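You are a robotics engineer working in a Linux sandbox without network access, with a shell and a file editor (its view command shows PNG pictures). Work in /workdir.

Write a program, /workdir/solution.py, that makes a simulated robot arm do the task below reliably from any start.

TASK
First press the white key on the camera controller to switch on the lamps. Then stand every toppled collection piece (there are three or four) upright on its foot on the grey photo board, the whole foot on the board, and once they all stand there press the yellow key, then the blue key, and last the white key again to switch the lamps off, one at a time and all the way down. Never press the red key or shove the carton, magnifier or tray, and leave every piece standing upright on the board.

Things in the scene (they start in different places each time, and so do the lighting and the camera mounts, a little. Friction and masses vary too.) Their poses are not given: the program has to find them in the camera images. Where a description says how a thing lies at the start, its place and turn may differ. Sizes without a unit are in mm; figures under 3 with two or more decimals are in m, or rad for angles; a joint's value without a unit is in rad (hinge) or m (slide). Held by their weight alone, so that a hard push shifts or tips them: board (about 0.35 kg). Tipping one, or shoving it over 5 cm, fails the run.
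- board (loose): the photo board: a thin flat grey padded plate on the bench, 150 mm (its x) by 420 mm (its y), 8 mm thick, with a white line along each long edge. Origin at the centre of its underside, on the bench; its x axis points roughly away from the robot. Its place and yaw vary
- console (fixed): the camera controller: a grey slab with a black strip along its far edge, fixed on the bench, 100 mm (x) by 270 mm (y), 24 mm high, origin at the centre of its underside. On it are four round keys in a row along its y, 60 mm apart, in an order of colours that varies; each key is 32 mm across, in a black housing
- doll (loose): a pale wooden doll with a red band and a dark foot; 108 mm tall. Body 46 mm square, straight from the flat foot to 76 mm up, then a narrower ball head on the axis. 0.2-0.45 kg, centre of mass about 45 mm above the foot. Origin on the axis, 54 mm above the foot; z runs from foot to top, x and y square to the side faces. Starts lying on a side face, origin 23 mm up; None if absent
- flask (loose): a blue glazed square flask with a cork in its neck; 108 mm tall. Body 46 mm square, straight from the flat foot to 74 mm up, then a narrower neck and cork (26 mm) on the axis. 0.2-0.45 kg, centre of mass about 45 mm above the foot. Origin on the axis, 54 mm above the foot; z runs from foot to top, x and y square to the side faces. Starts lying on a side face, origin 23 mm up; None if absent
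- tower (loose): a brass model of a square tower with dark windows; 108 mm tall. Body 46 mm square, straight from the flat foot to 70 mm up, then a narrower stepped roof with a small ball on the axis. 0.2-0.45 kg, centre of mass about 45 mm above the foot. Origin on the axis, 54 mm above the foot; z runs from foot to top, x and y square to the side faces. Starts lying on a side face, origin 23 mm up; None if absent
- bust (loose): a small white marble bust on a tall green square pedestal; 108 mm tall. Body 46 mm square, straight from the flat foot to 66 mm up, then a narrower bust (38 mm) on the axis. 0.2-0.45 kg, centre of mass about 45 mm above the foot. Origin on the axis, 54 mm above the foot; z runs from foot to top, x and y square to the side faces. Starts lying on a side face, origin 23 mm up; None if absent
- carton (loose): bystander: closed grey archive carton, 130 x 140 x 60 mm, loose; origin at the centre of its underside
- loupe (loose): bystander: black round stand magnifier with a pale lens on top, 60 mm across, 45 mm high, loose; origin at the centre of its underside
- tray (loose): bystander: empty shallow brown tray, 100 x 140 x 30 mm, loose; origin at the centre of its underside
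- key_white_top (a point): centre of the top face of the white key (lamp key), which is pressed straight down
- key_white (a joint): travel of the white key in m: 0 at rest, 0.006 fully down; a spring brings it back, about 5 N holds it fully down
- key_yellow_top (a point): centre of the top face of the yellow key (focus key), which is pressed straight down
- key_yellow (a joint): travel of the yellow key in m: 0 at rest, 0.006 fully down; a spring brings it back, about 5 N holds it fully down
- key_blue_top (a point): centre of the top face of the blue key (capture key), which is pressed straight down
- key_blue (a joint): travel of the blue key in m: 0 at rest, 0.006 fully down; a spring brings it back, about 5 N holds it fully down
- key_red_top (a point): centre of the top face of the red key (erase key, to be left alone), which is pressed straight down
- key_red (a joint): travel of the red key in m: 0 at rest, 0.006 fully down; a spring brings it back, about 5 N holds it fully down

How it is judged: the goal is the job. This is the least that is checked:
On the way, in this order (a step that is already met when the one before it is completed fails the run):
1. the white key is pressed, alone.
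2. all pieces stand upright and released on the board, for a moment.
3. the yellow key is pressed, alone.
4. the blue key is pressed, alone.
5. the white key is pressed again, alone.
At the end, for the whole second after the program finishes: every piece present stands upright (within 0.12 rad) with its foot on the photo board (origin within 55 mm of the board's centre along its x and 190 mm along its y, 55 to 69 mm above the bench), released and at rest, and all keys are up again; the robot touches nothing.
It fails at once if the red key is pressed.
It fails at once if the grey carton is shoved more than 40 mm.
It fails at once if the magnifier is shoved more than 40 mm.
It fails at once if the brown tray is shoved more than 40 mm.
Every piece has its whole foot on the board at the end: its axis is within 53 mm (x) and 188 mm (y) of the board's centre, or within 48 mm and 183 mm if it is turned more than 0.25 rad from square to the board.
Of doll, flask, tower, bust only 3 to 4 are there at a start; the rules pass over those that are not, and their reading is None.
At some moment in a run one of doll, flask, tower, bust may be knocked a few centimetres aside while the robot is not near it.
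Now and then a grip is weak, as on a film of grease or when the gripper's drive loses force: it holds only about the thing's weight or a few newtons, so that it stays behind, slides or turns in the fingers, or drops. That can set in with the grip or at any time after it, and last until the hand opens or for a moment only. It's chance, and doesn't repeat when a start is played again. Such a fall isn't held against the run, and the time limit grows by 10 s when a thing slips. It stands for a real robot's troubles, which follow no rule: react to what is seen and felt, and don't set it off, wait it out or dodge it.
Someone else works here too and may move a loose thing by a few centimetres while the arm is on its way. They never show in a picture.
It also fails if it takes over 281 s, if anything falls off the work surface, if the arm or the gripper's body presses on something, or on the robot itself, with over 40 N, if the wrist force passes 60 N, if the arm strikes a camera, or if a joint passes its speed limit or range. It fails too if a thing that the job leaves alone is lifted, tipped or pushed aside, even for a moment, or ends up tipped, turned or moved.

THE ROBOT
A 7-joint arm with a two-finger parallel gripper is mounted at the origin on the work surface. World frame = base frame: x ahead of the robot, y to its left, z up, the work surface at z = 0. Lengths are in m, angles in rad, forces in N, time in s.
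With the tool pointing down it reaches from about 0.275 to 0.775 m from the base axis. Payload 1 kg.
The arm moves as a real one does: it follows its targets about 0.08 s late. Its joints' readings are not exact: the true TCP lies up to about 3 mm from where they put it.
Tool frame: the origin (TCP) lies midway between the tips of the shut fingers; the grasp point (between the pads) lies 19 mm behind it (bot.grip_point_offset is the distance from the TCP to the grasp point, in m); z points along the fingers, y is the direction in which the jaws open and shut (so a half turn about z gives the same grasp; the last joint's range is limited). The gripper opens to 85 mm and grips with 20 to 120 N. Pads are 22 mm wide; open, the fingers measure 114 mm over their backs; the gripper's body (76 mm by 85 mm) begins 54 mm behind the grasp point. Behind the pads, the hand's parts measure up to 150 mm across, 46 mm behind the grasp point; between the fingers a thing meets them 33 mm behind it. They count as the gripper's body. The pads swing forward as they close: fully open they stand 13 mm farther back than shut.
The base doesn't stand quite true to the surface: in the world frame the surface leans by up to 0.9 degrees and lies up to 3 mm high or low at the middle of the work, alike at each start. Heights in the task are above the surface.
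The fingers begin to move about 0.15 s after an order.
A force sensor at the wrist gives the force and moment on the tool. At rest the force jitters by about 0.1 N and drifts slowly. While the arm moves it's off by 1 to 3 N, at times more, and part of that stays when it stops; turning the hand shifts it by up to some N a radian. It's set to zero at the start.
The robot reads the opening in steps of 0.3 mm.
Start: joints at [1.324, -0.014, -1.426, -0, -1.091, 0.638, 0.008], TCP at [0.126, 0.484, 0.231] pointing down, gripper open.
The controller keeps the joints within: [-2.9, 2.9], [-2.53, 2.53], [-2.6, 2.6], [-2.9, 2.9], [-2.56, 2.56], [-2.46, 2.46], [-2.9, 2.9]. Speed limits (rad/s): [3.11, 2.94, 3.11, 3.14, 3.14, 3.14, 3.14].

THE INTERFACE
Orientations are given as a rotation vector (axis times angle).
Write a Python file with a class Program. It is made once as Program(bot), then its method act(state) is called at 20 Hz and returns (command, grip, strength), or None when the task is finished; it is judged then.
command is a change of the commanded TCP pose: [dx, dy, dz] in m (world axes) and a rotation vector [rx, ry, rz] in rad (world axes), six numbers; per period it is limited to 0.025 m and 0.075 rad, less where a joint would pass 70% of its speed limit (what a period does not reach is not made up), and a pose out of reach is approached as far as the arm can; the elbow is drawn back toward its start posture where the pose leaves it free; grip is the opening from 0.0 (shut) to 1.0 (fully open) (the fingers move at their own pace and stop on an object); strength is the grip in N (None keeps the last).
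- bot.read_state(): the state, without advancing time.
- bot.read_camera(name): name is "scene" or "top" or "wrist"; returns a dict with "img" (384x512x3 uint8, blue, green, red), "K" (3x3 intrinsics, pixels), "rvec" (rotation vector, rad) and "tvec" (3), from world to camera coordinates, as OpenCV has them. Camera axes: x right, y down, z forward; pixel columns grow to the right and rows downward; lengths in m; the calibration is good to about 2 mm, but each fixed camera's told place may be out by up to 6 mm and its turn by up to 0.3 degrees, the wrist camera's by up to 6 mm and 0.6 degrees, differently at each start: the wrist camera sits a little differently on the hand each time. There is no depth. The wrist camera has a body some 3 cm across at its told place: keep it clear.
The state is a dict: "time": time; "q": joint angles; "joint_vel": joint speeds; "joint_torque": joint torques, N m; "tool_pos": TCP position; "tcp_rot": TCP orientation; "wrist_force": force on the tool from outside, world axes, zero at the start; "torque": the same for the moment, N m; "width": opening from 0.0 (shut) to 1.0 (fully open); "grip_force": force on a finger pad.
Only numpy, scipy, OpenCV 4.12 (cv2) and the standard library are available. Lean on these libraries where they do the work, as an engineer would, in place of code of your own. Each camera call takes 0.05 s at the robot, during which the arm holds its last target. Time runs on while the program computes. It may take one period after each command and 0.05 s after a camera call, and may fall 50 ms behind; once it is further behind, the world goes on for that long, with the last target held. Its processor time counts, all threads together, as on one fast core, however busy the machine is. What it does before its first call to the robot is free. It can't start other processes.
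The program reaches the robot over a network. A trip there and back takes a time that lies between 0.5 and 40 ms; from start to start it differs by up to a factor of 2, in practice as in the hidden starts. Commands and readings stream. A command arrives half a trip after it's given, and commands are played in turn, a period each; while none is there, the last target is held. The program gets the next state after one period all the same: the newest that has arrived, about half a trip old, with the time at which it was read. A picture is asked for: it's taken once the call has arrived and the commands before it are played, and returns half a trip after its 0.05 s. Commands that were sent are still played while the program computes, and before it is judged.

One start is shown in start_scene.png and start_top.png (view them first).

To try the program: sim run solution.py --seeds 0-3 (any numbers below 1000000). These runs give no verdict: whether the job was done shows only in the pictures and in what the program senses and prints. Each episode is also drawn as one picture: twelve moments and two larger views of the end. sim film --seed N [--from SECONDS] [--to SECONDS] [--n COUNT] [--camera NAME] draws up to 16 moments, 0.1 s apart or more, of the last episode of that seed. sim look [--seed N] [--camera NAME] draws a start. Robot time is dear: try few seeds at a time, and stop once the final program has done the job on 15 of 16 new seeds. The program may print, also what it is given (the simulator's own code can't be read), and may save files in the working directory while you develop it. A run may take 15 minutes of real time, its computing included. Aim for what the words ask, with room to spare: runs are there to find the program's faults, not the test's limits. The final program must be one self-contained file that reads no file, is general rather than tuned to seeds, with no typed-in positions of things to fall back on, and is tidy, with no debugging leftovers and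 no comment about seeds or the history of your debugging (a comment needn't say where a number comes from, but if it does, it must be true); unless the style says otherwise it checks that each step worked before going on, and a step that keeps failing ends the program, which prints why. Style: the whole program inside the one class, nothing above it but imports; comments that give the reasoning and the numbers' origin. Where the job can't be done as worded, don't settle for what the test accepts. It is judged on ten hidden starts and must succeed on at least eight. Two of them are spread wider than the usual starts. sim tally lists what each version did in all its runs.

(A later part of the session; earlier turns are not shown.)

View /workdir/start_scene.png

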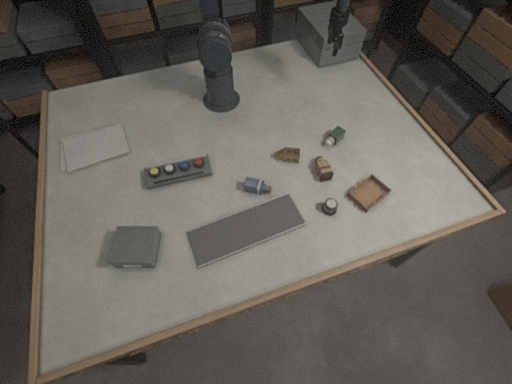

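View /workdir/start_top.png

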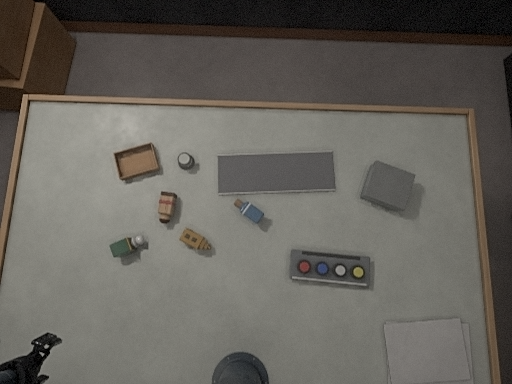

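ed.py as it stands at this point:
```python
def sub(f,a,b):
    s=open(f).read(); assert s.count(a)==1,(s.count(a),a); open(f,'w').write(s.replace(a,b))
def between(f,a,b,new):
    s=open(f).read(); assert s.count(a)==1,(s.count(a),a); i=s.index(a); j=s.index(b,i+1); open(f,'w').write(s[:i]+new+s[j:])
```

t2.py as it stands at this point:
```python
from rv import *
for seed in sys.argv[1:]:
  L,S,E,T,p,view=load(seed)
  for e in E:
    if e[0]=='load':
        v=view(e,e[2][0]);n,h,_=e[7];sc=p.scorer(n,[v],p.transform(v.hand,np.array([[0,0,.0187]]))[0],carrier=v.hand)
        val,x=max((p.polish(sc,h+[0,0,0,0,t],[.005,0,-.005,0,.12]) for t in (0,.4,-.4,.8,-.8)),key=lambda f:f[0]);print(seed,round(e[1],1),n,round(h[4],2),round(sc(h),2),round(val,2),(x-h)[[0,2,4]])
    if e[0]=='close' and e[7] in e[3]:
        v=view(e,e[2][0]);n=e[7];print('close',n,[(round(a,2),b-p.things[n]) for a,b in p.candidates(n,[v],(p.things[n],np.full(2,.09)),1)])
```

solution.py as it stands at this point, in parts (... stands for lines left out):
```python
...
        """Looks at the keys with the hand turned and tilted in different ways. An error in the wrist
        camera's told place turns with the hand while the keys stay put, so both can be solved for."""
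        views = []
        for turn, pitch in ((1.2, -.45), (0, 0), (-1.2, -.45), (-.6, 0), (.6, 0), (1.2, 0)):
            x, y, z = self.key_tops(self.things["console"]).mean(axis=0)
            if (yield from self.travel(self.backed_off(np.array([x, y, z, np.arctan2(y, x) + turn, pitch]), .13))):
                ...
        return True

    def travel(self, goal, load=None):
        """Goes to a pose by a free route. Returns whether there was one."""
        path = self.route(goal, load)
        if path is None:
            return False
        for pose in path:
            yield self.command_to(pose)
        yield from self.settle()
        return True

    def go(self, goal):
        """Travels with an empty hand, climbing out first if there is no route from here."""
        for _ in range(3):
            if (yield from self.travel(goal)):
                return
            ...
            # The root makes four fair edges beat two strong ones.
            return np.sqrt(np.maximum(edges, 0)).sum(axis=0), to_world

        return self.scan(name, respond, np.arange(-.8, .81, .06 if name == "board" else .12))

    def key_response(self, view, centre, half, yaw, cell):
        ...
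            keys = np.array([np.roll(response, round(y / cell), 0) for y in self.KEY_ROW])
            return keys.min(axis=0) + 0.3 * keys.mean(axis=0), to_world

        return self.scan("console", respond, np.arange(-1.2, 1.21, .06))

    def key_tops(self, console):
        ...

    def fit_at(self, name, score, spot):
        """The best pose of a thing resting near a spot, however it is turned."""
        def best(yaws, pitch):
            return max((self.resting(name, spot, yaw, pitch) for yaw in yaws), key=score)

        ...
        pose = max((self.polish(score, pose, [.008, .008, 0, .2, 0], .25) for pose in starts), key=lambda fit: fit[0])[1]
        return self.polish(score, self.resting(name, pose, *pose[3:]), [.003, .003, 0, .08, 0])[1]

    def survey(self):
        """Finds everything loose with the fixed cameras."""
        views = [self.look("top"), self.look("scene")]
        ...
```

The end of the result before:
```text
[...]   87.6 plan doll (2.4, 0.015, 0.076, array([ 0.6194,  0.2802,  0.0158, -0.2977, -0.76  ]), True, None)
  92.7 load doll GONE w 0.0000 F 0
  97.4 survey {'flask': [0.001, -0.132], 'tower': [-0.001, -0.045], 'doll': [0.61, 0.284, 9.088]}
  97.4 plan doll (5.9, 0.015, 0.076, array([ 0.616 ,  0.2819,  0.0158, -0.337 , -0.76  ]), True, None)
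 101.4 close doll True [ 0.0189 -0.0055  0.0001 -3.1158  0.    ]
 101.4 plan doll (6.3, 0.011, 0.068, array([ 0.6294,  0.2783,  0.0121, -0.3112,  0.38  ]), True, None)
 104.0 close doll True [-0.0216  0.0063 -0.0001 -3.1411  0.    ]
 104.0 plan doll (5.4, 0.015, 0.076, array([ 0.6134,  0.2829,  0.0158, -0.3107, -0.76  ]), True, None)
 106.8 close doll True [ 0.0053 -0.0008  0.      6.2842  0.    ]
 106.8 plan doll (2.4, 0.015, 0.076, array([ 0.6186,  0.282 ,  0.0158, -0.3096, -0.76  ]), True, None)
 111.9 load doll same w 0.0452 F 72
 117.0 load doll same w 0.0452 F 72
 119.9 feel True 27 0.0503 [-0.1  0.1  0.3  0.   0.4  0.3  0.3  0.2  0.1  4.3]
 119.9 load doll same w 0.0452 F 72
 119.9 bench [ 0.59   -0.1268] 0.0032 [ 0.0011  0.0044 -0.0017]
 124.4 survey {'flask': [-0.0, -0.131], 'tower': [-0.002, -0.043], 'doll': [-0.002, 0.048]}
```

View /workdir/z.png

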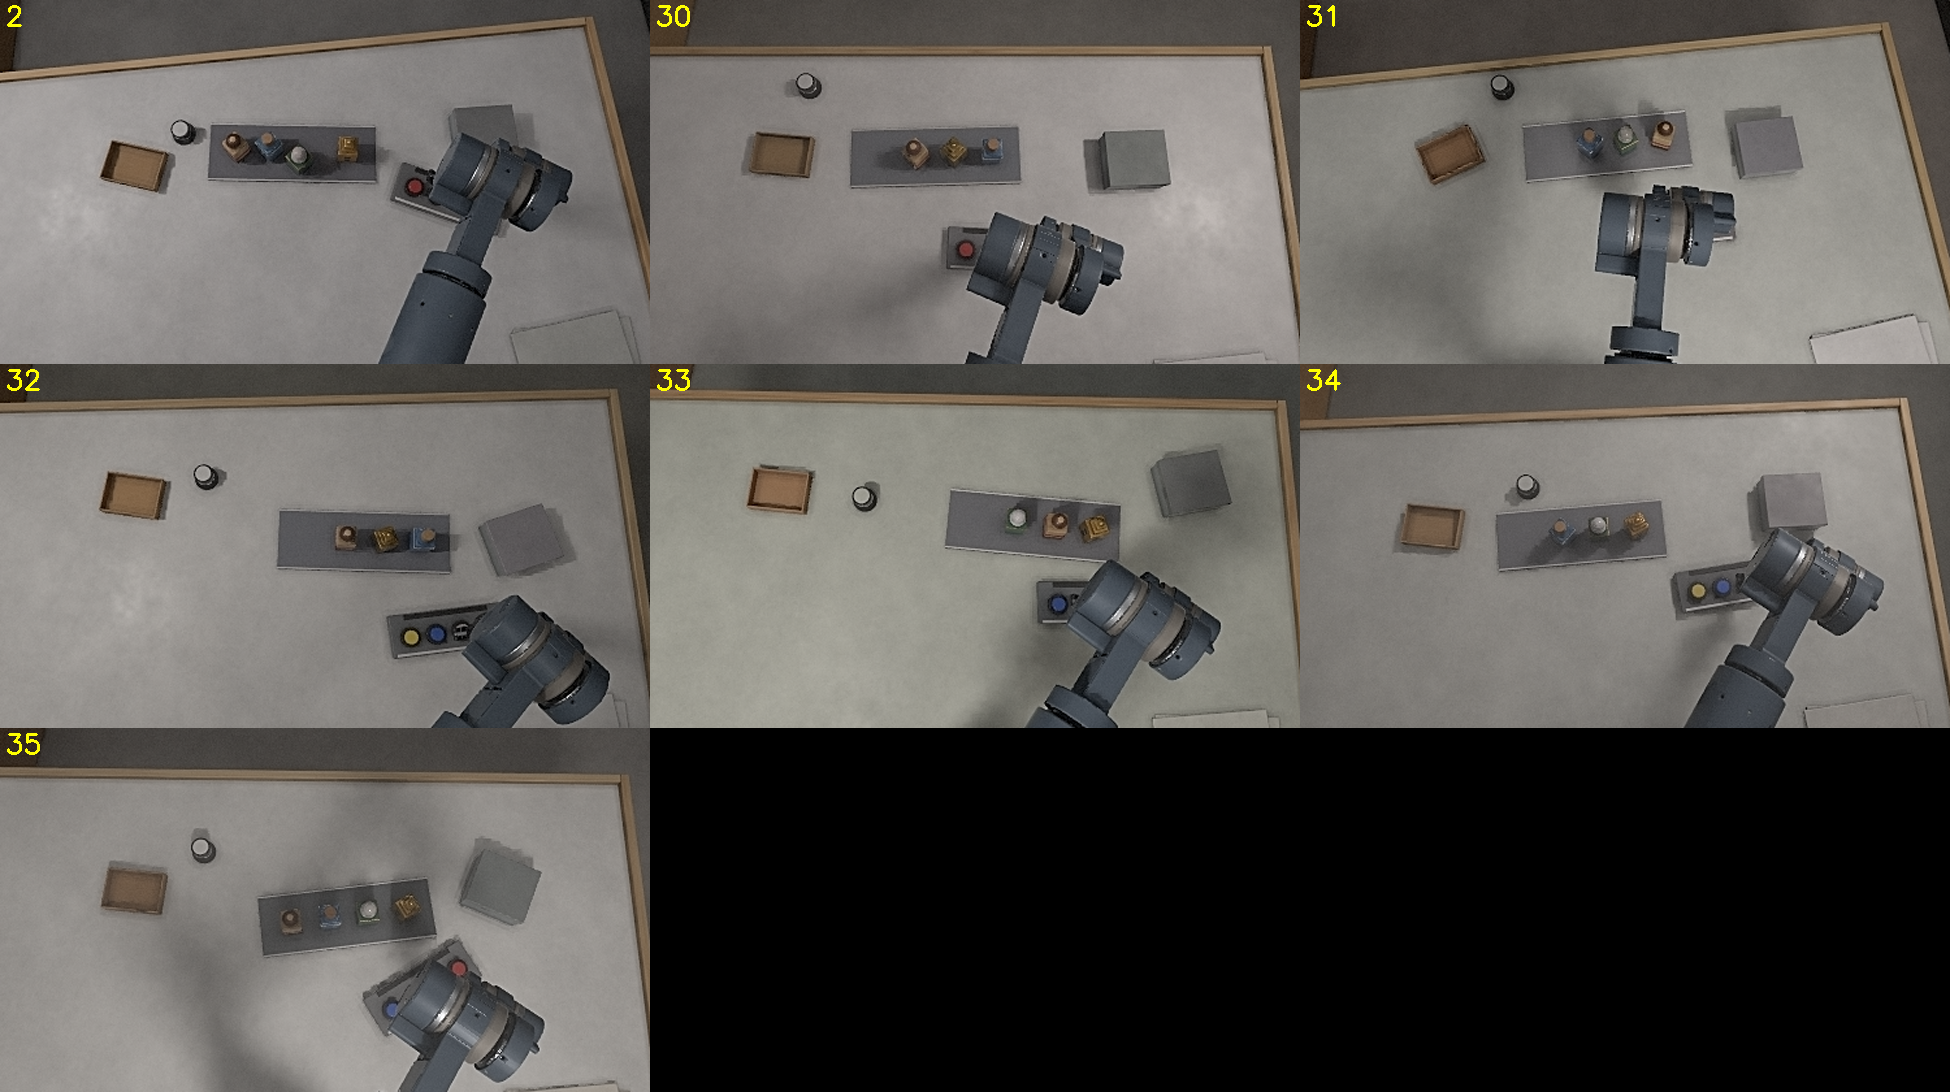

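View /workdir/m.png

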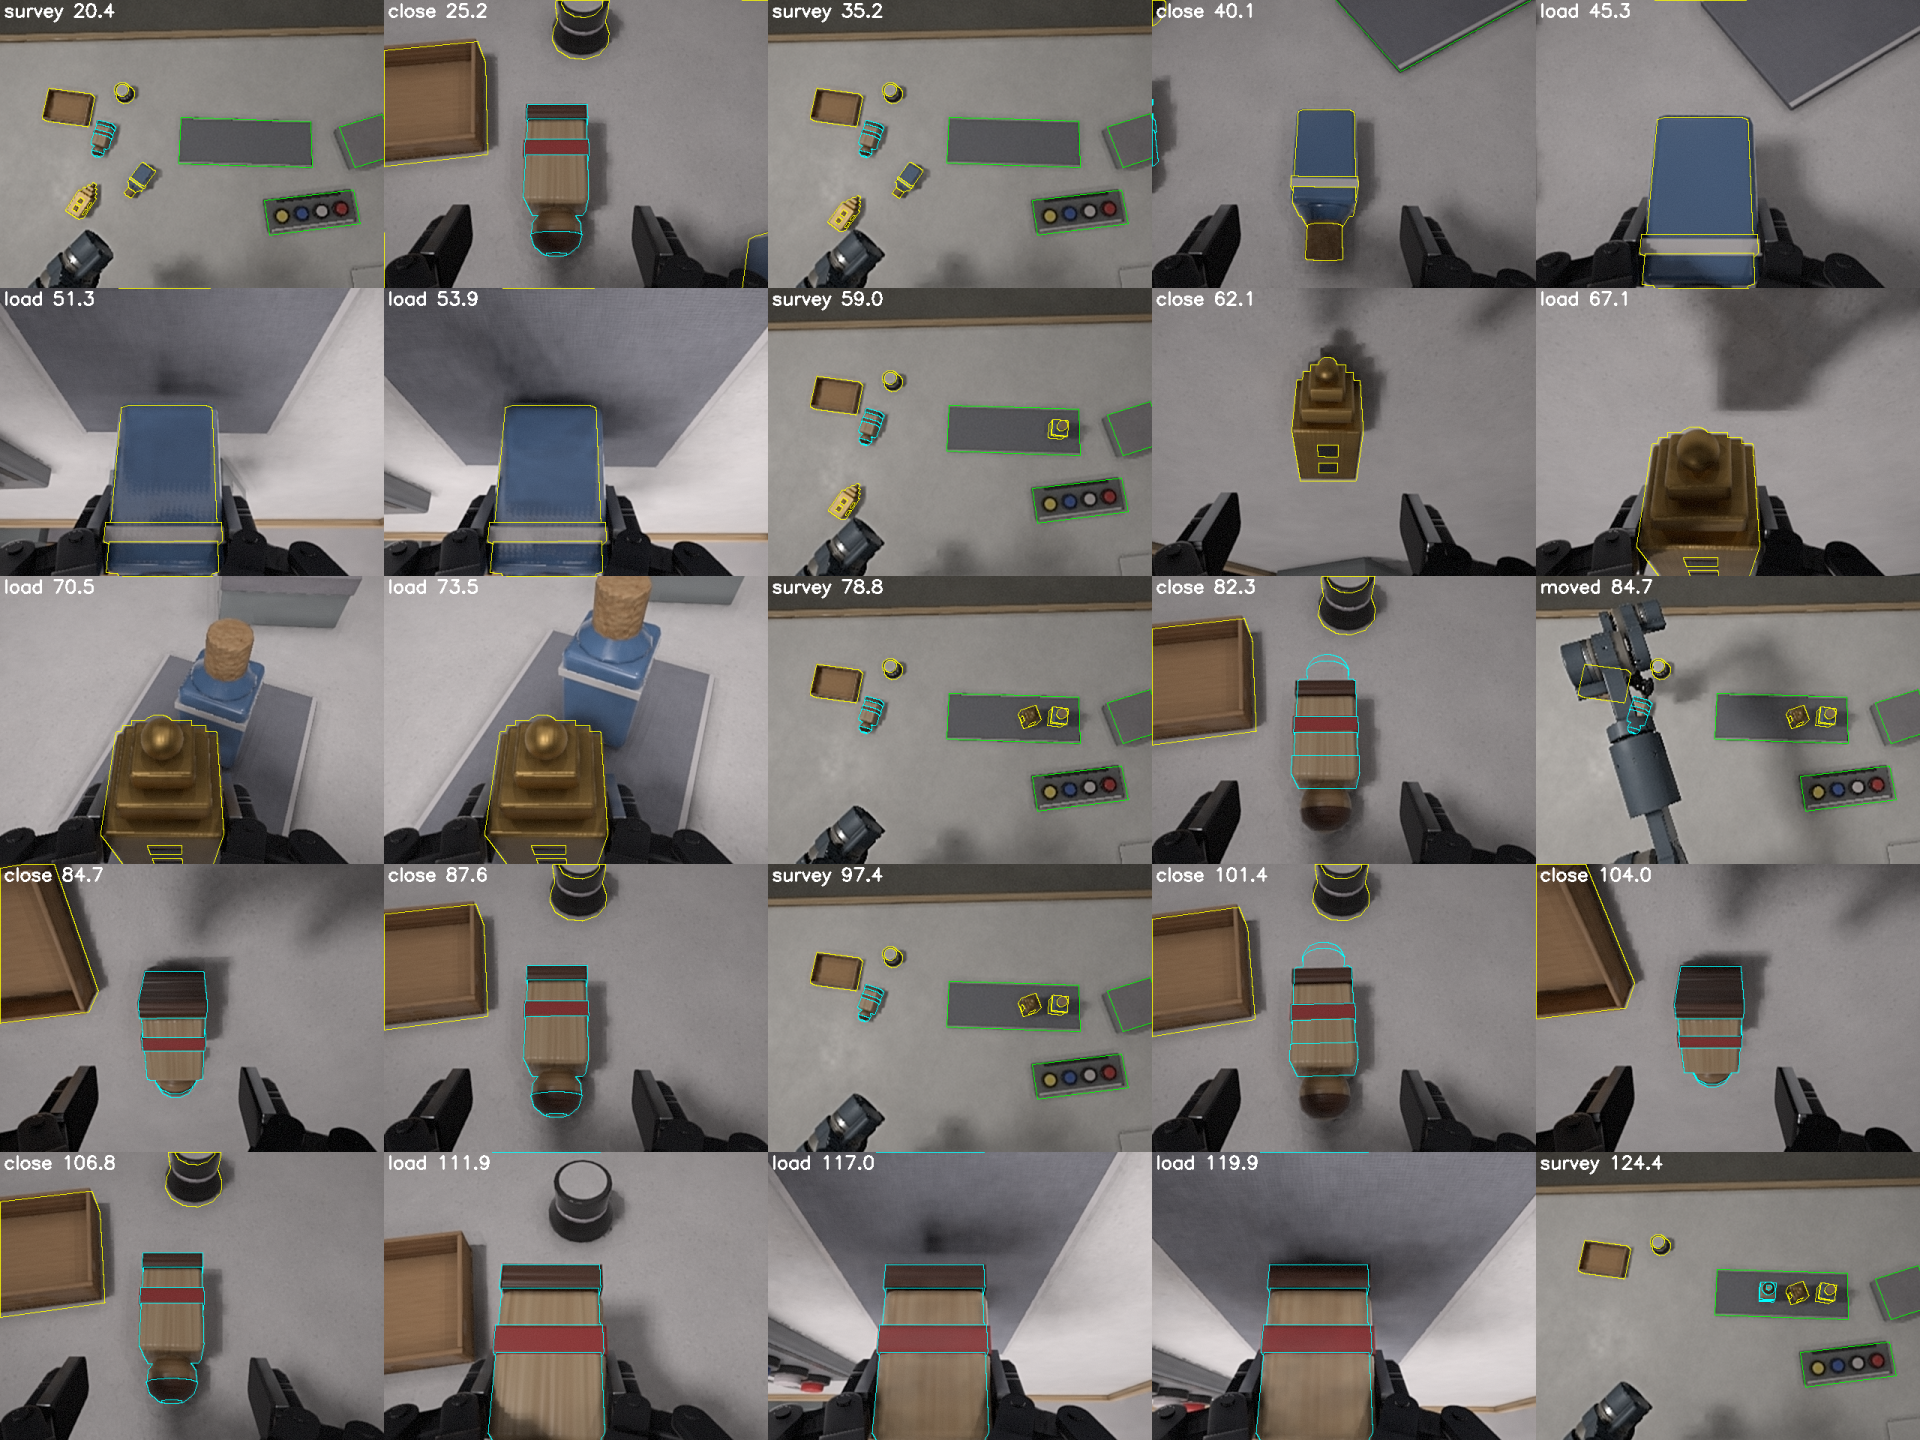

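```bash
cd /workdir; cat > e.py <<'E'
from ed import *
f='solution.py'
between(f,'        def best(yaws, pitch):','    def survey','''        def best_turn(yaws, pitch):
            return max((self.resting(name, spot, yaw, pitch) for yaw in yaws), key=score)

        def best_fit(starts):
            return max((self.polish(score, pose, [.008, .008, 0, .2, 0], .25) for pose in starts),
                       key=lambda fit: fit[0])[1]

        yaws = np.arange(16) * np.pi / 8
        starts = [best_turn(yaws[:8], 0)]
        if name in self.PIECES:  # a body is nearly a cube, so try its head on every side
            lying = best_turn(yaws, np.pi / 2)
            starts += [lying + [0, 0, 0, turn, 0] for turn in yaws[::4]]
        if name in self.things and np.linalg.norm(self.things[name][:2] - spot[:2]) < .05:
            starts.append(self.things[name])
        pose = best_fit(starts)
        if pose[4]:  # bands and windows can catch a fit end for end, or one mark along
            along = np.r_[self.frame(pose)[:2, 2], 0, 0, 0]
            pose = best_fit(max((pose + shift * along + [0, 0, 0, turn, 0] for shift in np.linspace(-.032, .032, 17)),
                                key=score) for turn in (0, np.pi))
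        return self.polish(score, self.resting(name, pose, *pose[3:]), [.003, .003, 0, .08, 0])[1]

''')
sub(f,'''        """Goes to a pose by a free route. Returns whether there was one."""''','''        """Goes to a pose by a free route, braking if a load falls out. Returns whether there was a route."""''')
sub(f,'''        for pose in path:
            yield self.command_to(pose)
''','''        for pose in path:
            stride = pose - self.pose
            yield self.command_to(pose)
            if load is not None and self.width() < .01:
                for share in (.8, .6, .4, .2):
                    yield self.command_to(self.pose + share * stride)
                break
''')
sub(f,'(-.6, 0), (.6, 0), (1.2, 0))','(-.6, -.45), (.6, -.45), (1.2, 0), (-1.2, 0))')
sub(f,'np.arange(-1.2, 1.21, .06)','np.arange(-1.56, 1.57, .06)')
sub(f,'np.arange(-.8, .81, .06 if name == "board" else .12)','np.arange(-1.2, 1.21, .06 if name == "board" else .12)')
E
python3 e.py; python3 t2.py 32 | grep close; python3 off.py | grep tray | cut -c1-200; cat solution.py | head -620
```

```bash
cd /workdir; sed -n '225,345p' solution.py; awk 'length>120{print FILENAME": "FNR}' solution.py; wc -l solution.py
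```

```text
close doll [(np.float64(0.58), array([-0.0001,  0.0002,  0.    ,  0.0096,  0.    ]))]
tray [2.76, 2.43] loupe [0.41, 0.17, -0.02, -0.12, -0.14] doll [0.77, 0.77, 0.15] flask [0.5, 0.49] tower [0.92, 0.9, -0.06] bust [0.59] t 1.2450838088989258
tray [2.41, 2.22] loupe [0.32, 0.11, 0.11, -0.07, -0.13] doll [-0.28, -0.44] flask [0.47, 0.46] tower [0.98, 0.97, 0.97] bust [0.59] t 1.2787573337554932
tray [2.58, 2.31] loupe [0.43, 0.28, 0.27, 0.27, 0.04, 0.0] doll [0.82, 0.81, 0.0] flask [-0.06, -0.07] tower [0.9, 0.89, 0.88] bust [0.7] t 1.2973816394805908
tray [2.41, 2.3] loupe [0.35, 0.02] doll [0.92, 0.92, -0.66] flask [0.64, -0.13, -0.17] tower [-0.19] bust [0.61] t 1.1392850875854492
tray [2.71, 2.46] loupe [0.38, 0.21, 0.14, 0.09, 0.05] doll [1.08, 1.08, 0.34] flask [0.6, 0.59] tower [0.95, 0.93] bust [0.74] t 1.294886589050293
tray [2.62, 2.36] loupe [0.35, 0.09, 0.09, 0.06, 0.03, 0.0] doll [0.95, 0.93, -0.2] flask [0.66, 0.65] tower [1.05, 1.05, -0.12] bust [0.75] t 1.3094651699066162
tray [2.62, 2.33] loupe [0.38, 0.15, 0.12, 0.07] doll [0.83, 0.82, 0.0] flask [0.57, 0.29, 0.26] tower [0.83, 0.82] bust [0.73] t 1.288165807723999
tray [2.34, 2.07] loupe [0.41, 0.16, -0.08, -0.14, -0.15, -0.2] doll [0.83, 0.83, -0.64] flask [0.71, 0.71] tower [0.8, 0.79, -0.29] bust [0.66] t 1.2607707977294922
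tray [2.46, 2.18] loupe [0.39, 0.19, 0.09, 0.02, 0.02, -0.11] doll [0.94, 0.93, 0.0] flask [0.61, 0.61, 0.07] tower [0.93, 0.93, 0.04] bust [0.77] t 1.2836806774139404
tray [2.74, 2.51] loupe [0.43, 0.28, 0.27, 0.04, 0.03, -0.13] doll [1.06, 1.04, 0.0] flask [0.7, 0.21, 0.17] tower [1.04, 1.03, 1.0] bust [0.67] t 1.2907905578613281
tray [2.69, 2.4] loupe [0.41, 0.07, -0.33] doll [0.8, 0.79, -0.47] flask [0.67, 0.65] tower [] bust [0.71] t 1.0383577346801758
import itertools
from types import SimpleNamespace

import cv2
import numpy as np
from scipy.ndimage import convolve1d
from scipy.optimize import least_squares, linear_sum_assignment, minimize
from scipy.spatial.transform import Rotation


class Program:
    """Stands the toppled pieces on the photo board and works the controller's keys.

    A lying piece is gripped across its body with the hand leaning towards its head. A quarter turn
    about the jaw axis then stands it up and leaves the hand leaning the other way, clear of the
    bench. The fixed cameras find things to about 1 cm; the wrist camera, calibrated on the keys,
    refines that and watches the piece in the fingers. The bench is surveyed afresh after every
    piece, so a dropped or knocked piece is simply one more piece to do.

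    The jaw axis is always level, so a pose of hand or thing is (x, y, z, yaw, pitch). The hand's
    frame is at the TCP, with z up the arm and x towards the wrist camera. A piece's frame is at its
    centre of mass, with z from foot to top: pitch 0 stands, pitch +-pi/2 lies.
    The job is written as generators that yield one command per period.
    """

    class Failed(Exception):
        """A step kept failing; the message says which."""

    PERIOD = 0.05

    # Arm: each joint's axis and its offset from the joint before (the last offset runs on to the
    # TCP), fitted to recorded joint and TCP readings.
    AXES = np.array([(0, 0, 1), (0, 1, 0), (0, -1, 0), (0, 0, 1), (0, -1, 0), (0, 1, 0), (0, 0, 1.)])
    LINKS = np.array([(0, 0, 0), (0, 0, .289), (0, 0, .292), (0, .0078, 0), (0, 0, .4312),
                      (0, 0, .1314), (0, -.0116, .3124)])
    JOINT_RANGE = np.array([2.9, 2.53, 2.6, 2.9, 2.56, 2.46, 2.9])
    # By this model the arm is singular over the board if the hand leans this far straight at the base.
    SINGULAR_LEAN = 0.93
    TOOL_TO_HAND = np.diag([1., -1., -1.])
    FULL_OPENING = 0.085
    TRAVEL_SPEED, CARRY_SPEED = 0.36, 0.27
    # Drawn in beside the base, the arm hides none of the work from the fixed cameras.
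    PARK = np.array([.24, .23, .20, .75, 0])
    # Some ten times what the heaviest piece (4.4 N, held 1 cm off its centre of mass) needs.
    STRENGTH = 70.0

    # Sizes from the task; the heads' widths are measured in pictures and the keys' height by touch.
    PIECES = ("doll", "flask", "tower", "bust")
    SHOULDER = {"doll": .076, "flask": .074, "tower": .070, "bust": .066}
    HEAD = {"doll": .036, "flask": .026, "tower": .029, "bust": .031}
    HALF, TALL, CENTRE = 0.023, 0.108, 0.045
    SIZES = {"board": (.150, .420, .008), "carton": (.130, .140, .060), "tray": (.100, .140, .030),
             "loupe": (.060, .060, .045), "console": (.100, .270, .047)}
    KEY_HEIGHT = 0.047
    KEY_ROW = np.array([-.09, -.03, .03, .09])
    KEY_BGR = {"white": (1, 1, 1), "yellow": (.4, .95, 1), "blue": (1, .5, .4), "red": (.35, .35, 1)}

    # Paints, measured in camera pictures: hue and its tolerance in degrees, and the saturation at
    # which a pixel counts half. Bench, board and shadows are greyer than that or of another hue.
    PAINTS = {"wood": (39, 14, .10), "brass": (55, 13, .115), "red": (6, 21, .20), "brown": (22, 21, .07),
              "blue": (228, 18, .065), "green": (152, 32, .055), "gilt": (72, 40, .07), "cork": (39, 15, .11)}
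    # The scene camera's colours measure about 0.7 times as strong as those of the others.
    VIVIDNESS = {"top": 1.0, "scene": 0.7, "wrist": 1.0}
    # Looks, measured in close-up pictures: a stack of (corners, paint, bottom, top, half width at
    # the bottom, half width at the top) in mm above the foot. Twelve corners stand for round.
    SHAPES = {
        "doll": [(4, "brown", 0, 12, 23, 23), (4, "wood", 12, 30, 22, 22), (4, "red", 30, 42, 23, 23),
                 (4, "wood", 42, 73, 22, 22), (4, "wood", 73, 76, 22, 20), (12, "wood", 76, 87, 10, 17.5),
                 (12, "wood", 87, 95, 17.5, 18), (12, "brown", 95, 102, 18.5, 16), (12, "brown", 102, 107.5, 16, 9),
                 (12, "wood", 107.5, 108, 7, 7)],
        "flask": [(4, "blue", 0, 3, 18.5, 21.3), (4, "blue", 3, 56, 21.3, 21.3), (4, "pale", 56, 63, 23, 23),
                  (4, "blue", 63, 74, 21.3, 21.3), (12, "blue", 74, 86, 21, 13), (12, "cork", 86, 108, 12.5, 13)],
        "tower": [(4, "brass", 0, 70, 23, 23), (4, "brass", 70, 84, 17, 17), (4, "brass", 84, 96, 11, 11),
                  (12, "brass", 96, 108, 6.5, 5)],
        "bust": [(4, "green", 0, 60, 23, 23), (4, "gilt", 60, 66, 23, 23), (4, "green", 66, 66.1, 22.3, 22.3),
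                 (12, "marble", 66.1, 80, 13, 18), (12, "marble", 80, 97, 13, 15),
                 (12, "marble", 97, 108, 15, 7)],
        "tray": [(4, "cork", 0, 30, (50, 70), (50, 70))],
        "loupe": [(12, "black", 0, 20, 30, 23), (12, "black", 20, 44, 23, 25), (12, "lens", 44, 45, 19, 19)]}
    # The tower's windows: half width, and bottom and top of each, in mm.
    WINDOWS = (7, ((14, 29), (39, 54)))
    # The part of the bench that is searched (centre and half sizes): all in reach, inside the rim.
    FIELD = (np.array([.53, 0.]), np.array([.38, .70]))
    # A piece that is there scores about 0.3 to 1; bench and board stay below 0.1.
    SEEN = 0.2

    def __init__(self, bot):
        cv2.setNumThreads(1)  # all threads' time is charged, and the pictures are small
        self.bot = bot
        self.models = {name: self.build_model(name) for name in self.SHAPES}
        self.state = bot.read_state()
        self.posture = np.array(self.state["q"])
        self.commanded = self.measured_hand()
        self.pose = np.r_[self.commanded[:3, 3], np.arctan2(self.commanded[1, 0], self.commanded[0, 0]), 0]
        self.opening = self.FULL_OPENING
        shot = bot.read_camera("wrist")
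        self.mount = self.told_mount = np.linalg.inv(self.rigid(shot["rvec"], shot["tvec"]) @ self.commanded)
        self.camera_shift = {"top": np.zeros(3), "scene": np.zeros(3)}
        self.plane, self.heights = np.zeros(3), []
        self.things = {}  # poses by name; a piece is left out while it is in the hand
        self.keys = {}  # place in the row by colour
        self.gripped = set()  # pieces that have been felt, so surely exist
        self.unseen = set()  # pieces whose pose is only remembered
        self.refuted = {}  # where a close look did not find a piece
        self.load_view = None  # wrist picture of the held piece when its hold was last known
        self.script = self.job()

    def act(self, state):
        self.state = state
        try:
            command = next(self.script)
        except StopIteration:
            return None
        except self.Failed as reason:
            print(f"Stopped at {state['time']:.0f} s: {reason}")
            return None
        return command, self.opening / self.FULL_OPENING, self.STRENGTH

    # ------------------------------------------------------------------ the job

    def job(self):
        top = self.look("top")
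        sighted = self.things["console"] = self.find_console(top)
        self.keys = self.key_order(top)
        self.survey()
        self.align_scene_camera()
        yield from self.calibrate()
        # Now that the console is known exactly, its first sighting tells the fixed cameras' error.
        error = self.things["console"] - sighted
        for camera in self.camera_shift:
            self.camera_shift[camera] = self.camera_shift[camera] + error[:3] * [1, 1, 0]
        for name in set(self.things) - {"console"}:
            self.things[name] = self.things[name] + error * [1, 1, 0, 0, 0]
        yield from self.press("white")
        # A piece may be knocked at any time, so all are checked before each key and at the end.
        for key in ("yellow", "blue", "white"):
            yield from self.stand_all()
            yield from self.press(key)
        yield from self.stand_all()
        print(f"Done at {self.state['time']:.0f} s: {len(set(self.PIECES) & set(self.things))} pieces stand on the board.")

    def align_scene_camera(self):
        """Shifts the scene camera so that it sees the coloured things where the top camera does."""
        views, differences = [self.look("top"), self.look("scene")], []
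        for name in set(self.models) & set(self.things):
            pose = self.things[name]
            top, scene = (self.polish(self.scorer(name, [view], pose), pose, [.005, .005, 0, .05, 0])[1]
                          for view in views)
            differences.append((top - scene)[:3])
            self.things[name] = top
        if differences:
            self.camera_shift["scene"] = np.median(differences, axis=0)

    def calibrate(self):
        """Looks at the keys with the hand turned and tilted in different ways. An error in the wrist
        camera's told place turns with the hand while the keys stay put, so both can be solved for."""
        views = []
        for turn, pitch in ((1.2, -.45), (0, 0), (-1.2, -.45), (-.6, -.45), (.6, -.45), (1.2, 0), (-1.2, 0)):
            x, y, z = self.key_tops(self.things["console"]).mean(axis=0)
            if (yield from self.travel(self.backed_off(np.array([x, y, z, np.arctan2(y, x) + turn, pitch]), .13))):
                views.append(self.look("wrist"))
                if len(views) >= 3 and self.solve_mount(views):
                    return
        raise self.Failed("the wrist camera can't make out the keys")

    def press(self, key):
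        """Presses a key to its stop with the shut fingertips."""
        self.opening = 0.0
        for _ in range(2):
            console = self.things["console"]
            top = np.r_[self.key_tops(console)[self.keys[key]], console[3], 0]
            yield from self.go(self.raised(top, .04))
            yield from self.move([self.raised(top, .008)], .06)
            yield from self.settle()
            # Nearly twice the 5 N that holds a key down.
            stopped, readings = yield from self.feel_down(.021, 9)
            yield from self.wait(0.3)
            yield from self.move([self.raised(top, .04)], .1)
            # A key gives against its spring over the last 6 mm; its housing would not.
            height, force = readings[:, 0] - readings[-1, 0], readings[:, 1]
            sprung, free = force[(height > .001) & (height < .004)], force[height > .007][-8:]
            if stopped and len(sprung) and len(free) and np.median(sprung) - np.median(free) > 1:
                self.note_bench(top, readings[-1, 0] + .006 - self.KEY_HEIGHT, .002)
                return
            yield from self.calibrate()
        raise self.Failed(f"the {key} key does not go down")

    def done(self, pose):
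        """Whether a piece stands on the board, 8 mm inside the limits for any turn of its foot."""
        return not pose[4] and np.all(np.abs(self.on_board(pose)) < (.040, .175))

    def unfinished(self):
        return [name for name in self.PIECES
                if name in self.things and (name in self.unseen or not self.done(self.things[name]))]

    def all_standing(self):
        """Whether at least three pieces are in sight, among them all that were ever held, and all are done."""
        present = set(self.PIECES) & set(self.things)
        return len(present) >= 3 and present >= self.gripped and not self.unfinished()

    def stand_all(self):
        """Works until a survey shows every piece standing on the board."""
        if not self.unfinished():
            self.survey()
        tries, idle = dict.fromkeys(self.PIECES, 0), 0
        while not self.all_standing():
            if idle >= 3:
                raise self.Failed("a piece can't be found")
            yield from self.go(self.PARK)
            self.survey()
            names = [name for name in self.unfinished() if tries[name] < 6]
            if self.unfinished() and not names:
                raise self.Failed(f"six tries did not stand up the {' and the '.join(self.unfinished())}")
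            idle = 0 if names else idle + 1
            if names:
                name = min(names, key=lambda name: 6 * tries[name] + self.difficulty(name))
                tries[name] += 1
                trouble = yield from self.handle(name)
                if trouble:
                    print(f"{self.state['time']:.0f} s, {name}: {trouble}")

    def difficulty(self, name):
        """Orders the work. A lost piece comes first, then one knocked out of the row, then the one that
        is easiest to grip: taking it away makes room round the rest."""
        if name in self.unseen:
            return -5
        if not self.things[name][4]:
            return 0
        return min((grip.cost for grip in self.body_grips(name, (.26, .62))), default=20)

    def handle(self, name):
        """One go at a piece. Returns what went wrong, if anything; the hand ends empty and clear."""
        grip = yield from self.aim(name)
        if grip is None:
            return "no safe grip" if name in self.unfinished() else None if name in self.things else "not there"
        standoff, over, hand = self.approach(grip.hand)
        self.opening = grip.opening
        yield from self.move([over], .12)
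< truncated lines 251-389 >
...[]
        for lift, out, level in itertools.product((0, .04, .08, .13, .19), (0, .07, -.07, .14, -.14), (False, True)):
            stops = np.array([start, (start + goal) / 2, goal])
            stops[:, 2] = np.maximum(stops[:, 2], min(start[2], goal[2]) + lift)
            stops[1, :2] *= 1 + out / np.linalg.norm(stops[1, :2])
            stops[1, 4] *= not level
            path = self.timed([start, *stops, goal], speed)
            cost = len(path) * self.PERIOD + 3 * lift + abs(out) + 0.1 * level
            if load is not None:
                below = path[::2] * [1, 1, 0, 0, 0]
                cost += 8 * lift + 8 * (.05 - self.clearance(below, np.array([[0, 0, .03, .04]]), ["board"])).sum()
            options.append((cost, path, stops))
        for _, path, stops in sorted(options, key=lambda option: option[0]):
            if self.clearance(path[::2], spheres).min() < margin or self.headroom(path[::2], spheres).min() < floor:
                continue
            # The controller drops motion beyond about 2.1 rad/s; a far higher rate means a singularity.
            rate = self.joint_rate(path)
            if rate < 4:
                return self.timed([start, *stops, goal], speed / max(1, rate / 1.6), 0.7 * max(1, rate / 1.6))
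        return None

    def approach(self, hand):
        """Waypoints in to a grip: a stand-off from which the wrist camera sees the piece, then
        straight down, which sweeps the least room."""
        return np.array([self.backed_off(self.raised(hand, .025), .075), self.raised(hand, .05), hand])

    def at_standoff(self, grip):
        return np.all(np.abs(self.approach(grip.hand)[0] - self.pose) < (.03, .03, .03, .25, .2))

    @staticmethod
    def risk(gap):
        """The cost of a gap, in the same rough unit as seconds; hand and vision err by about 2 mm."""
        return 15 * np.exp(-gap / .003)

    def hold_for(self, side, lean, along, above):
        """A piece's pose in the hand. The grasp point is `along` from its foot and `above` its axis (as
        it lies), the hand leans by `lean` towards the head; side 1 has the camera on the head's side."""
        hold = np.array([0, 0, 0, 0, side * (np.pi / 2 - lean)])
        hold[:3] = ([0, 0, self.bot.grip_point_offset]
                    - self.frame(hold)[:3, :3] @ [-side * above, 0, along - self.CENTRE])
        return hold

    def best_grip(self, name, piece, holds, costs, thickness):
        """The cheapest free way to take one of several like holds, or None. In a tight spot the hand
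        opens less and goes in off centre."""
        bearing = np.arctan2(piece[1], piece[0])
        piece = np.r_[piece[:3], bearing + (piece[3] - bearing + np.pi) % (2 * np.pi) - np.pi, piece[4]]
        centred = np.array([self.hand_for(piece, hold) for hold in holds])
        if self.joints_for(centred[0]) is None:
            return None
        best = None
        for slack, aside in ((.015, 0), (.011, 0), (.008, 0), (.008, .003), (.008, -.003), (.005, 0),
                             (.006, .003), (.006, -.003), (.003, 0)):
            inner = slack - abs(aside)
            if best and best.cost < self.risk(inner):
                break
            hands = centred + np.r_[aside * self.frame(piece)[:3, 1], 0, 0]
            spheres = self.hand_spheres(thickness + 2 * slack)
            gaps = np.minimum(self.clearance(hands, spheres, [name, "board"]),
                              self.clearance(self.raised(hands, .02), spheres, [name, "board"]))
            below = np.minimum(self.headroom(hands, spheres),
                               self.clearance(hands, spheres, set(self.things) - {"board"}))
            total = np.where((gaps > .002) & (below > .004), costs + self.risk(gaps) + self.risk(inner), np.inf)
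            k = np.argmin(total)
            if total[k] < (best.cost if best else np.inf):
                best = SimpleNamespace(cost=total[k], hand=hands[k], hold=holds[k], gap=min(gaps[k], inner),
                                       thickness=thickness, opening=thickness + 2 * slack)
        if best is None or any(self.joints_for(pose) is None for pose in self.approach(best.hand)):
            return None
        # Turning the hand takes time; once at a stand-off, change plans only for a real gain.
        best.cost += 0.4 * abs(best.hand[3] - self.pose[3]) + 3 * (not self.at_standoff(best))
        standoff_gap = self.clearance(self.approach(best.hand)[0], self.hand_spheres(best.opening))[0]
        return best if standoff_gap > .005 else None

    def body_grips(self, name, leans):
        """The best grip on a piece's body for each lean and way round, cheapest first."""
        pose, grips = self.things[name], []
        for side, lean in itertools.product((1, -1), leans):
            holds, costs = [], []
            for along, shallow in itertools.product((.052, .060, .044, .034), (0, .006, .012)):
                # The body's top edge must stay 4 mm short of the finger links, 33 mm behind the grasp point.
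                least = self.HALF - (.029 - (self.SHOULDER[name] - along) * np.sin(lean)) / np.cos(lean)
                above = max(least, .006) + shallow
                if above < .021:
                    holds.append(self.hold_for(side, lean, along, above))
                    costs.append(80 * abs(along - .052) + 150 * (above - .006) + 3 * abs(lean - .7))
            grips += [self.best_grip(name, piece, holds, np.array(costs), 2 * self.HALF)
                      for piece in self.ways_round(pose, side)]
        return sorted(filter(None, grips), key=lambda grip: grip.cost)

    def head_grips(self, name, leans):
        """Grips on the last 22 mm of a piece's narrow head: less sure, but they need less room."""
        grips = [self.best_grip(name, piece, [self.hold_for(side, lean, .097, .002)], np.full(1, 6.), self.HEAD[name])
                 for side, lean in itertools.product((1, -1), leans)
                 for piece in self.ways_round(self.things[name], side)]
        return list(filter(None, grips))

    @staticmethod
    def ways_round(pose, side):
        """The ways to write a square piece's pose that suit a hold from the given side."""
        if pose[4]:
            return [pose if side > 0 else np.r_[pose[:3], pose[3] + np.pi, -pose[4]]]
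        return [pose + [0, 0, 0, k * np.pi / 2, 0] for k in range(4)]

    def board_spots(self, name):
        """Poses to stand a piece on the board, with costs. The row starts at the console's end, so that
        nothing is carried over a standing piece. Best is the centre line, 90 mm from the next piece,
        which leaves room for the fingers and 5 cm to spare at the ends; if a knock has used up some
        of the length, the pieces still to come share what is left."""
        board = self.things["board"]
        onward = -np.sign(self.on_board(self.things["console"])[1])
        others = [self.things[other] for other in self.PIECES if other in self.things and other != name]
        standing = [self.on_board(pose) for pose in others if not pose[4] and abs(self.on_board(pose)[0]) < .075]
        front = max((onward * y for _, y in standing), default=-1)
        spacing = np.clip((.15 - front) / (len(others) - len(standing) + 1), .07, .09)
        places = [(0, y) for y in np.linspace(-.165, .165, 23)]
        places += itertools.product((-.025, .025), np.linspace(-.165, .165, 12))
        spots = []
        for x, y in places:
            nearest = min((np.linalg.norm(place - (x, y)) for place in standing), default=1)
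            if nearest < .055:
                continue
            cost = 40 * (.135 + onward * y) + 150 * (abs(x) + max(0, abs(y) - .135) + max(0, spacing - nearest))
            pose = self.resting(name, board[:2] + self.frame(board)[:2, :2] @ (x, y), board[3])
            spots += [(cost + 0.7 * abs(np.sin(2 * turn)), pose + [0, 0, 0, turn, 0])
                      for turn in np.arange(-9, 10) * np.pi / 8]
        least = min(cost for cost, _ in spots)
        return [(cost - least, pose) for cost, pose in spots]

    def bench_spots(self, name, hold, pitch):
        """Poses to leave a piece on the bench for another grip, with costs. At mid reach with the head
        to the arm's left it can be taken with any lean, as the wrist motor then swings up."""
        spots = []
        lowest = self.piece_spheres(name, [0, 0, 0, 0, pitch])[:, 2].min()
        for reach, bearing, turn in itertools.product((.38, .45, .52, .59), np.arange(-.3, 1.11, .175),
                                                      np.arange(-3, 4) * np.pi / 4):
            xy = reach * np.array([np.cos(bearing), np.sin(bearing)])
            cost = 15 * abs(reach - .47) + 4 * (1 - np.sin(turn) * np.sign(hold[4]))
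            if xy[0] > .3:  # nearer in, the parked arm would hide it
                spots.append((cost, np.array([*xy, self.bench(xy) - lowest, bearing + turn, pitch])))
        return spots

    def best_drop(self, name, hold, start, spots):
        """The cheapest of the spots that the hand can bring a held piece to and leave again, or None."""
        costs, pieces = map(np.array, zip(*spots))
        hands = self.hand_for(pieces, hold)
        # Leaning towards the base spares reach, but keep some 0.6 rad off the singular lean.
        inward = -np.sin(hands[:, 4]) * np.cos(hands[:, 3] - np.arctan2(hands[:, 1], hands[:, 0]))
        off = np.arccos(np.minimum(1, inward * np.sin(self.SINGULAR_LEAN)
                                   + np.cos(hands[:, 4]) * np.cos(self.SINGULAR_LEAN)))
        costs = (costs + 3 * np.linalg.norm(hands[:, :2] - start[:2], axis=1) + 0.5 * np.abs(hands[:, 3] - start[3])
                 - 1.5 * inward + 8 * np.maximum(0, .6 - off))
        wrists = hands[:, :3] + self.LINKS[6, 2] * self.frame(hands)[:, :3, 2]
        in_reach = np.linalg.norm(wrists - self.LINKS[1], axis=1) < self.LINKS[2:6, 2].sum() - .03
        load = self.piece_spheres(name, hold)
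        # Opening wide is the safer way to leave a piece; between close neighbours the hand opens less.
        openings = {opening: self.hand_spheres(opening) for opening in (.074, .060)}
        best = None
        for k in sorted(np.flatnonzero(in_reach & (off > .15)), key=costs.__getitem__):
            if best and best.cost < costs[k] + 0.3:
                break
            room = self.clearance(hands[k], load, [name] + ["board"] * int(self.done(pieces[k])))[0]
            # On the bench a piece needs room all round to be gripped again.
            if room < (.009 if self.done(pieces[k]) else .035):
                continue
            way = self.approach(hands[k])
            for opening, spheres in openings.items():
                gap = min(room, self.clearance(way, spheres, [name]).min(), self.headroom(way, spheres).min() + .005)
                cost = costs[k] + 3 * self.risk(gap) + self.risk(opening / 2 - self.HALF)
                if gap > .006 and (best is None or cost < best.cost):
                    if any(self.joints_for(pose) is None for pose in way[::-2]):
                        break
                    best = SimpleNamespace(cost=cost, hand=hands[k], piece=pieces[k], opening=opening)
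        return best

    def plan_carry(self, name, to_board):
        """The cheapest grip that lets a piece be stood on the board, or else moved to a better place."""
        best, pose = None, self.things[name]
        extra = 0 if to_board else 16  # moving a piece first costs a whole second round
        grips = self.body_grips(name, (.26, .38, .5, .62, .76, .9, 1.05) if to_board else (0, .3, .6, 1.05))
        if not pose[4]:  # a standing piece hangs upright from its head
            grips += self.head_grips(name, (1.0, 1.3))
        for grip in sorted(grips, key=lambda grip: grip.cost):
            if best and grip.cost + extra > best.cost - 1:
                break
            pitch = pose[4] * np.sign(grip.hold[4])
            spots = self.board_spots(name) if to_board else self.bench_spots(name, grip.hold, pitch)
            drop = self.best_drop(name, grip.hold, grip.hand, spots)
            if drop is None:
                continue
            grip.cost += drop.cost + extra
            grip.to_board, grip.pull = to_board, None
            if best is None or grip.cost < best.cost:
                best = grip
        return best

    def plan_pull(self, name):
        """A grip on the narrow head of a hemmed-in lying piece, and a way to drag it clear, or None."""
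        pose = self.things[name]
        if not pose[4]:
            return None
        grips = self.head_grips(name, [0])
        best, best_room = None, self.clearance(pose, self.piece_spheres(name, np.zeros(5)), [name])[0] + .01
        for grip, heading, length in itertools.product(grips, np.arange(-4, 5) * np.pi / 8, (.05, .08)):
            pull = length * np.array([np.cos(pose[3] + heading), np.sin(pose[3] + heading), 0, 0, 0])
            path = np.linspace(grip.hand, grip.hand + pull, 9)
            room = self.clearance(path, self.piece_spheres(name, grip.hold), [name])
            worth = room[-1] - .006 * abs(heading) - .1 * length  # pulled lengthwise it swings least
            if (worth > best_room and room.min() > min(room[0] - .001, .006)
                    and self.clearance(path, self.hand_spheres(grip.opening), [name, "board"]).min() > .002
                    and self.joints_for(path[-1]) is not None):
                best, best_room = SimpleNamespace(**vars(grip), pull=pull), worth
                best.cost += 9
        return best

    def plan(self, name):
        """The best thing to do next with a piece, or None."""
        direct = self.plan_carry(name, True)
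        if direct and direct.gap > .004:
            return direct
        options = [direct, self.plan_carry(name, False), self.plan_pull(name)]
        return min(filter(None, options), key=lambda option: option.cost, default=None)

    # ------------------------------------------------------------------ motion

    def command_to(self, pose):
        target = self.frame(pose)
        turn = Rotation.from_matrix(target[:3, :3] @ self.commanded[:3, :3].T).as_rotvec()
        command = np.r_[target[:3, 3] - self.commanded[:3, 3], turn]
        self.pose, self.commanded = np.array(pose), target
        return command

    def wait(self, seconds):
        for _ in range(round(seconds / self.PERIOD)):
            yield np.zeros(6)

    def lag(self):
        """The command that would take the hand from where it is to where it should be."""
        hand = self.measured_hand()
        return np.r_[self.commanded[:3, 3] - hand[:3, 3],
                     Rotation.from_matrix(self.commanded[:3, :3] @ hand[:3, :3].T).as_rotvec()]

    def settle(self):
        """Waits, in free air, for the arm to arrive. If it never does, the controller has dropped part
Traceback (most recent call last):
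  File "/workdir/t2.py", line 6, in <module>
    v=view(e,e[2][0]);n,h,_=e[7];sc=p.scorer(n,[v],p.transform(v.hand,np.array([[0,0,.0187]]))[0],carrier=v.hand)
             ~~~~^^^
IndexError: list index out of range
```

```text
        if name in self.unseen:
            return -5
        if not self.things[name][4]:
            return 0
        return min((grip.cost for grip in self.body_grips(name, (.26, .62))), default=20)

    def handle(self, name):
        """One go at a piece. Returns what went wrong, if anything; the hand ends empty and clear."""
        grip = yield from self.aim(name)
        if grip is None:
            return "no safe grip" if name in self.unfinished() else None if name in self.things else "not there"
        standoff, over, hand = self.approach(grip.hand)
        self.opening = grip.opening
        yield from self.move([over], .12)
        yield from self.settle()
        # In a tight spot go slowly enough to stop if a finger lands on something.
        if not (yield from self.move([hand], .06 if grip.gap > .006 else .014, guard=9)):
            yield from self.move([over, standoff], .1)
            return "a finger met something on the way in"
        yield from self.settle()
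        yield from self.set_fingers(0.0)
        if not -.010 < self.width() - grip.thickness < .008:
            yield from self.let_go(grip.opening)
            return "the fingers did not close on it"
        self.gripped.add(name)
        if grip.pull is not None:
            free = yield from self.move([hand + grip.pull], .04, guard=12)
            yield from self.let_go(grip.opening)
            del self.things[name]
            return None if free else "it stuck while being pulled clear"
        del self.things[name]
        return (yield from self.carry(name, grip))

    def aim(self, name):
        """Brings the hand to a stand-off from which a fresh close look confirms the plan. Returns it."""
        grip = None if name in self.unseen else self.plan(name)
        for _ in range(4):
            if grip:
                self.opening, goal = grip.opening, self.approach(grip.hand)[0]
            else:  # a close look from above may show what the fixed cameras can't
                x, y, z = self.things[name][:3]
                goal = np.array([x, y, z + .13, np.arctan2(y, x), 0])
            if not (yield from self.travel(goal)):
                return None
            self.check_moved()
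            if not self.look_closely(name) or self.done(self.things[name]):
                return None
            planned, grip = grip, self.plan(name)
            if grip is None and planned is None:
                return None
            if grip and self.at_standoff(grip):
                return grip
        return None

    def carry(self, name, grip):
        """Lifts a gripped piece and sets it down. Its place in the fingers is looked at after every
        move; if it has slid or turned, the setting down is planned again for how it is now held."""
        hold, drop = grip.hold, None
        self.load_view = self.look("wrist")
        yield from self.move([self.raised(self.pose, .065)], .12 if grip.gap > .006 else .06)
        yield from self.wait(0.1)
        if self.width() > .01 and self.state["grip_force"] < self.STRENGTH / 4:
            # Carried like this it could fall on a key or a bystander.
            yield from self.move([self.raised(grip.hand, .004)], .04, guard=9)
            yield from self.let_go(grip.opening)
            return "the grip felt weak, so it was put back"
        for attempt in range(9):
            seen = self.look_at_load(name, hold)
            if seen is None:
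                break
            if drop is None or seen is not hold or (attempt < 5 and self.check_moved()):
                hold = seen
                drop = yield from self.bring(name, hold, grip.to_board and attempt < 6)
                if drop is None:
                    break
                continue
            yield from self.move([self.raised(drop.hand, .010 if hold is grip.hold else .015)], .05, guard=9)
            yield from self.wait(0.15)
            touched, readings = yield from self.feel_down(.024, 5)
            seen = self.look_at_load(name, hold)
            # A piece topples at 0.47 rad (half its width over the height of its centre of mass).
            if seen is None or drop.piece[4] or abs(self.pose[4] + seen[4]) < .2:
                if touched and seen is grip.hold:
                    self.note_bench(drop.piece, self.bench(drop.piece) + readings[-1, 0] - drop.hand[2], .004)
                yield from self.let_go(drop.opening)
                self.things[name] = self.resting(name, drop.piece, drop.piece[3] + np.pi * (drop.piece[4] < 0),
                                                 np.pi / 2 * bool(drop.piece[4]))
                self.unseen.add(name)
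                return None if hold is grip.hold else "it slipped in the fingers and was set down as it hung"
            yield from self.move([self.raised(drop.hand, .035)], .08)
        if self.width() > .01:  # still something in the fingers: lower it rather than drop it
            yield from self.feel_down(self.headroom(self.pose, self.hand_spheres(self.width()))[0] - .004, 4)
        yield from self.let_go(grip.opening)
        return "lost hold of it"

    def bring(self, name, hold, to_board):
        """Carries a piece to just above a place for it: upright on the board if the hold allows,
        else lying on the bench, else on the bench as it hangs. Returns the place, or None."""
        choices = [self.board_spots(name)] if to_board and abs(hold[4]) < 1.4 else []
        for pitch in (np.copysign(np.pi / 2, hold[4]), hold[4]):
            if abs(pitch - hold[4]) < 1.2:
                choices.append(self.bench_spots(name, hold, pitch))
        for spots in choices:
            for _ in range(3):
                drop = self.best_drop(name, hold, self.pose, spots)
                if drop is None:
                    break
                if (yield from self.travel(self.raised(drop.hand, .03), self.piece_spheres(name, hold))):
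                    return drop
                spots = [spot for spot in spots if spot[1][3] != drop.piece[3]]
        return None

    def let_go(self, opening):
        """Opens, slowly at first so that the piece can settle between the pads, and backs away."""
        for self.opening in self.width() + np.linspace(0, .006, 6):
            yield np.zeros(6)
        yield from self.set_fingers(max(opening, self.opening))
        yield from self.move(self.approach(self.pose)[1::-1], .14)

    # ------------------------------------------------------------------ planning

solution.py: 140
1362 solution.py
```

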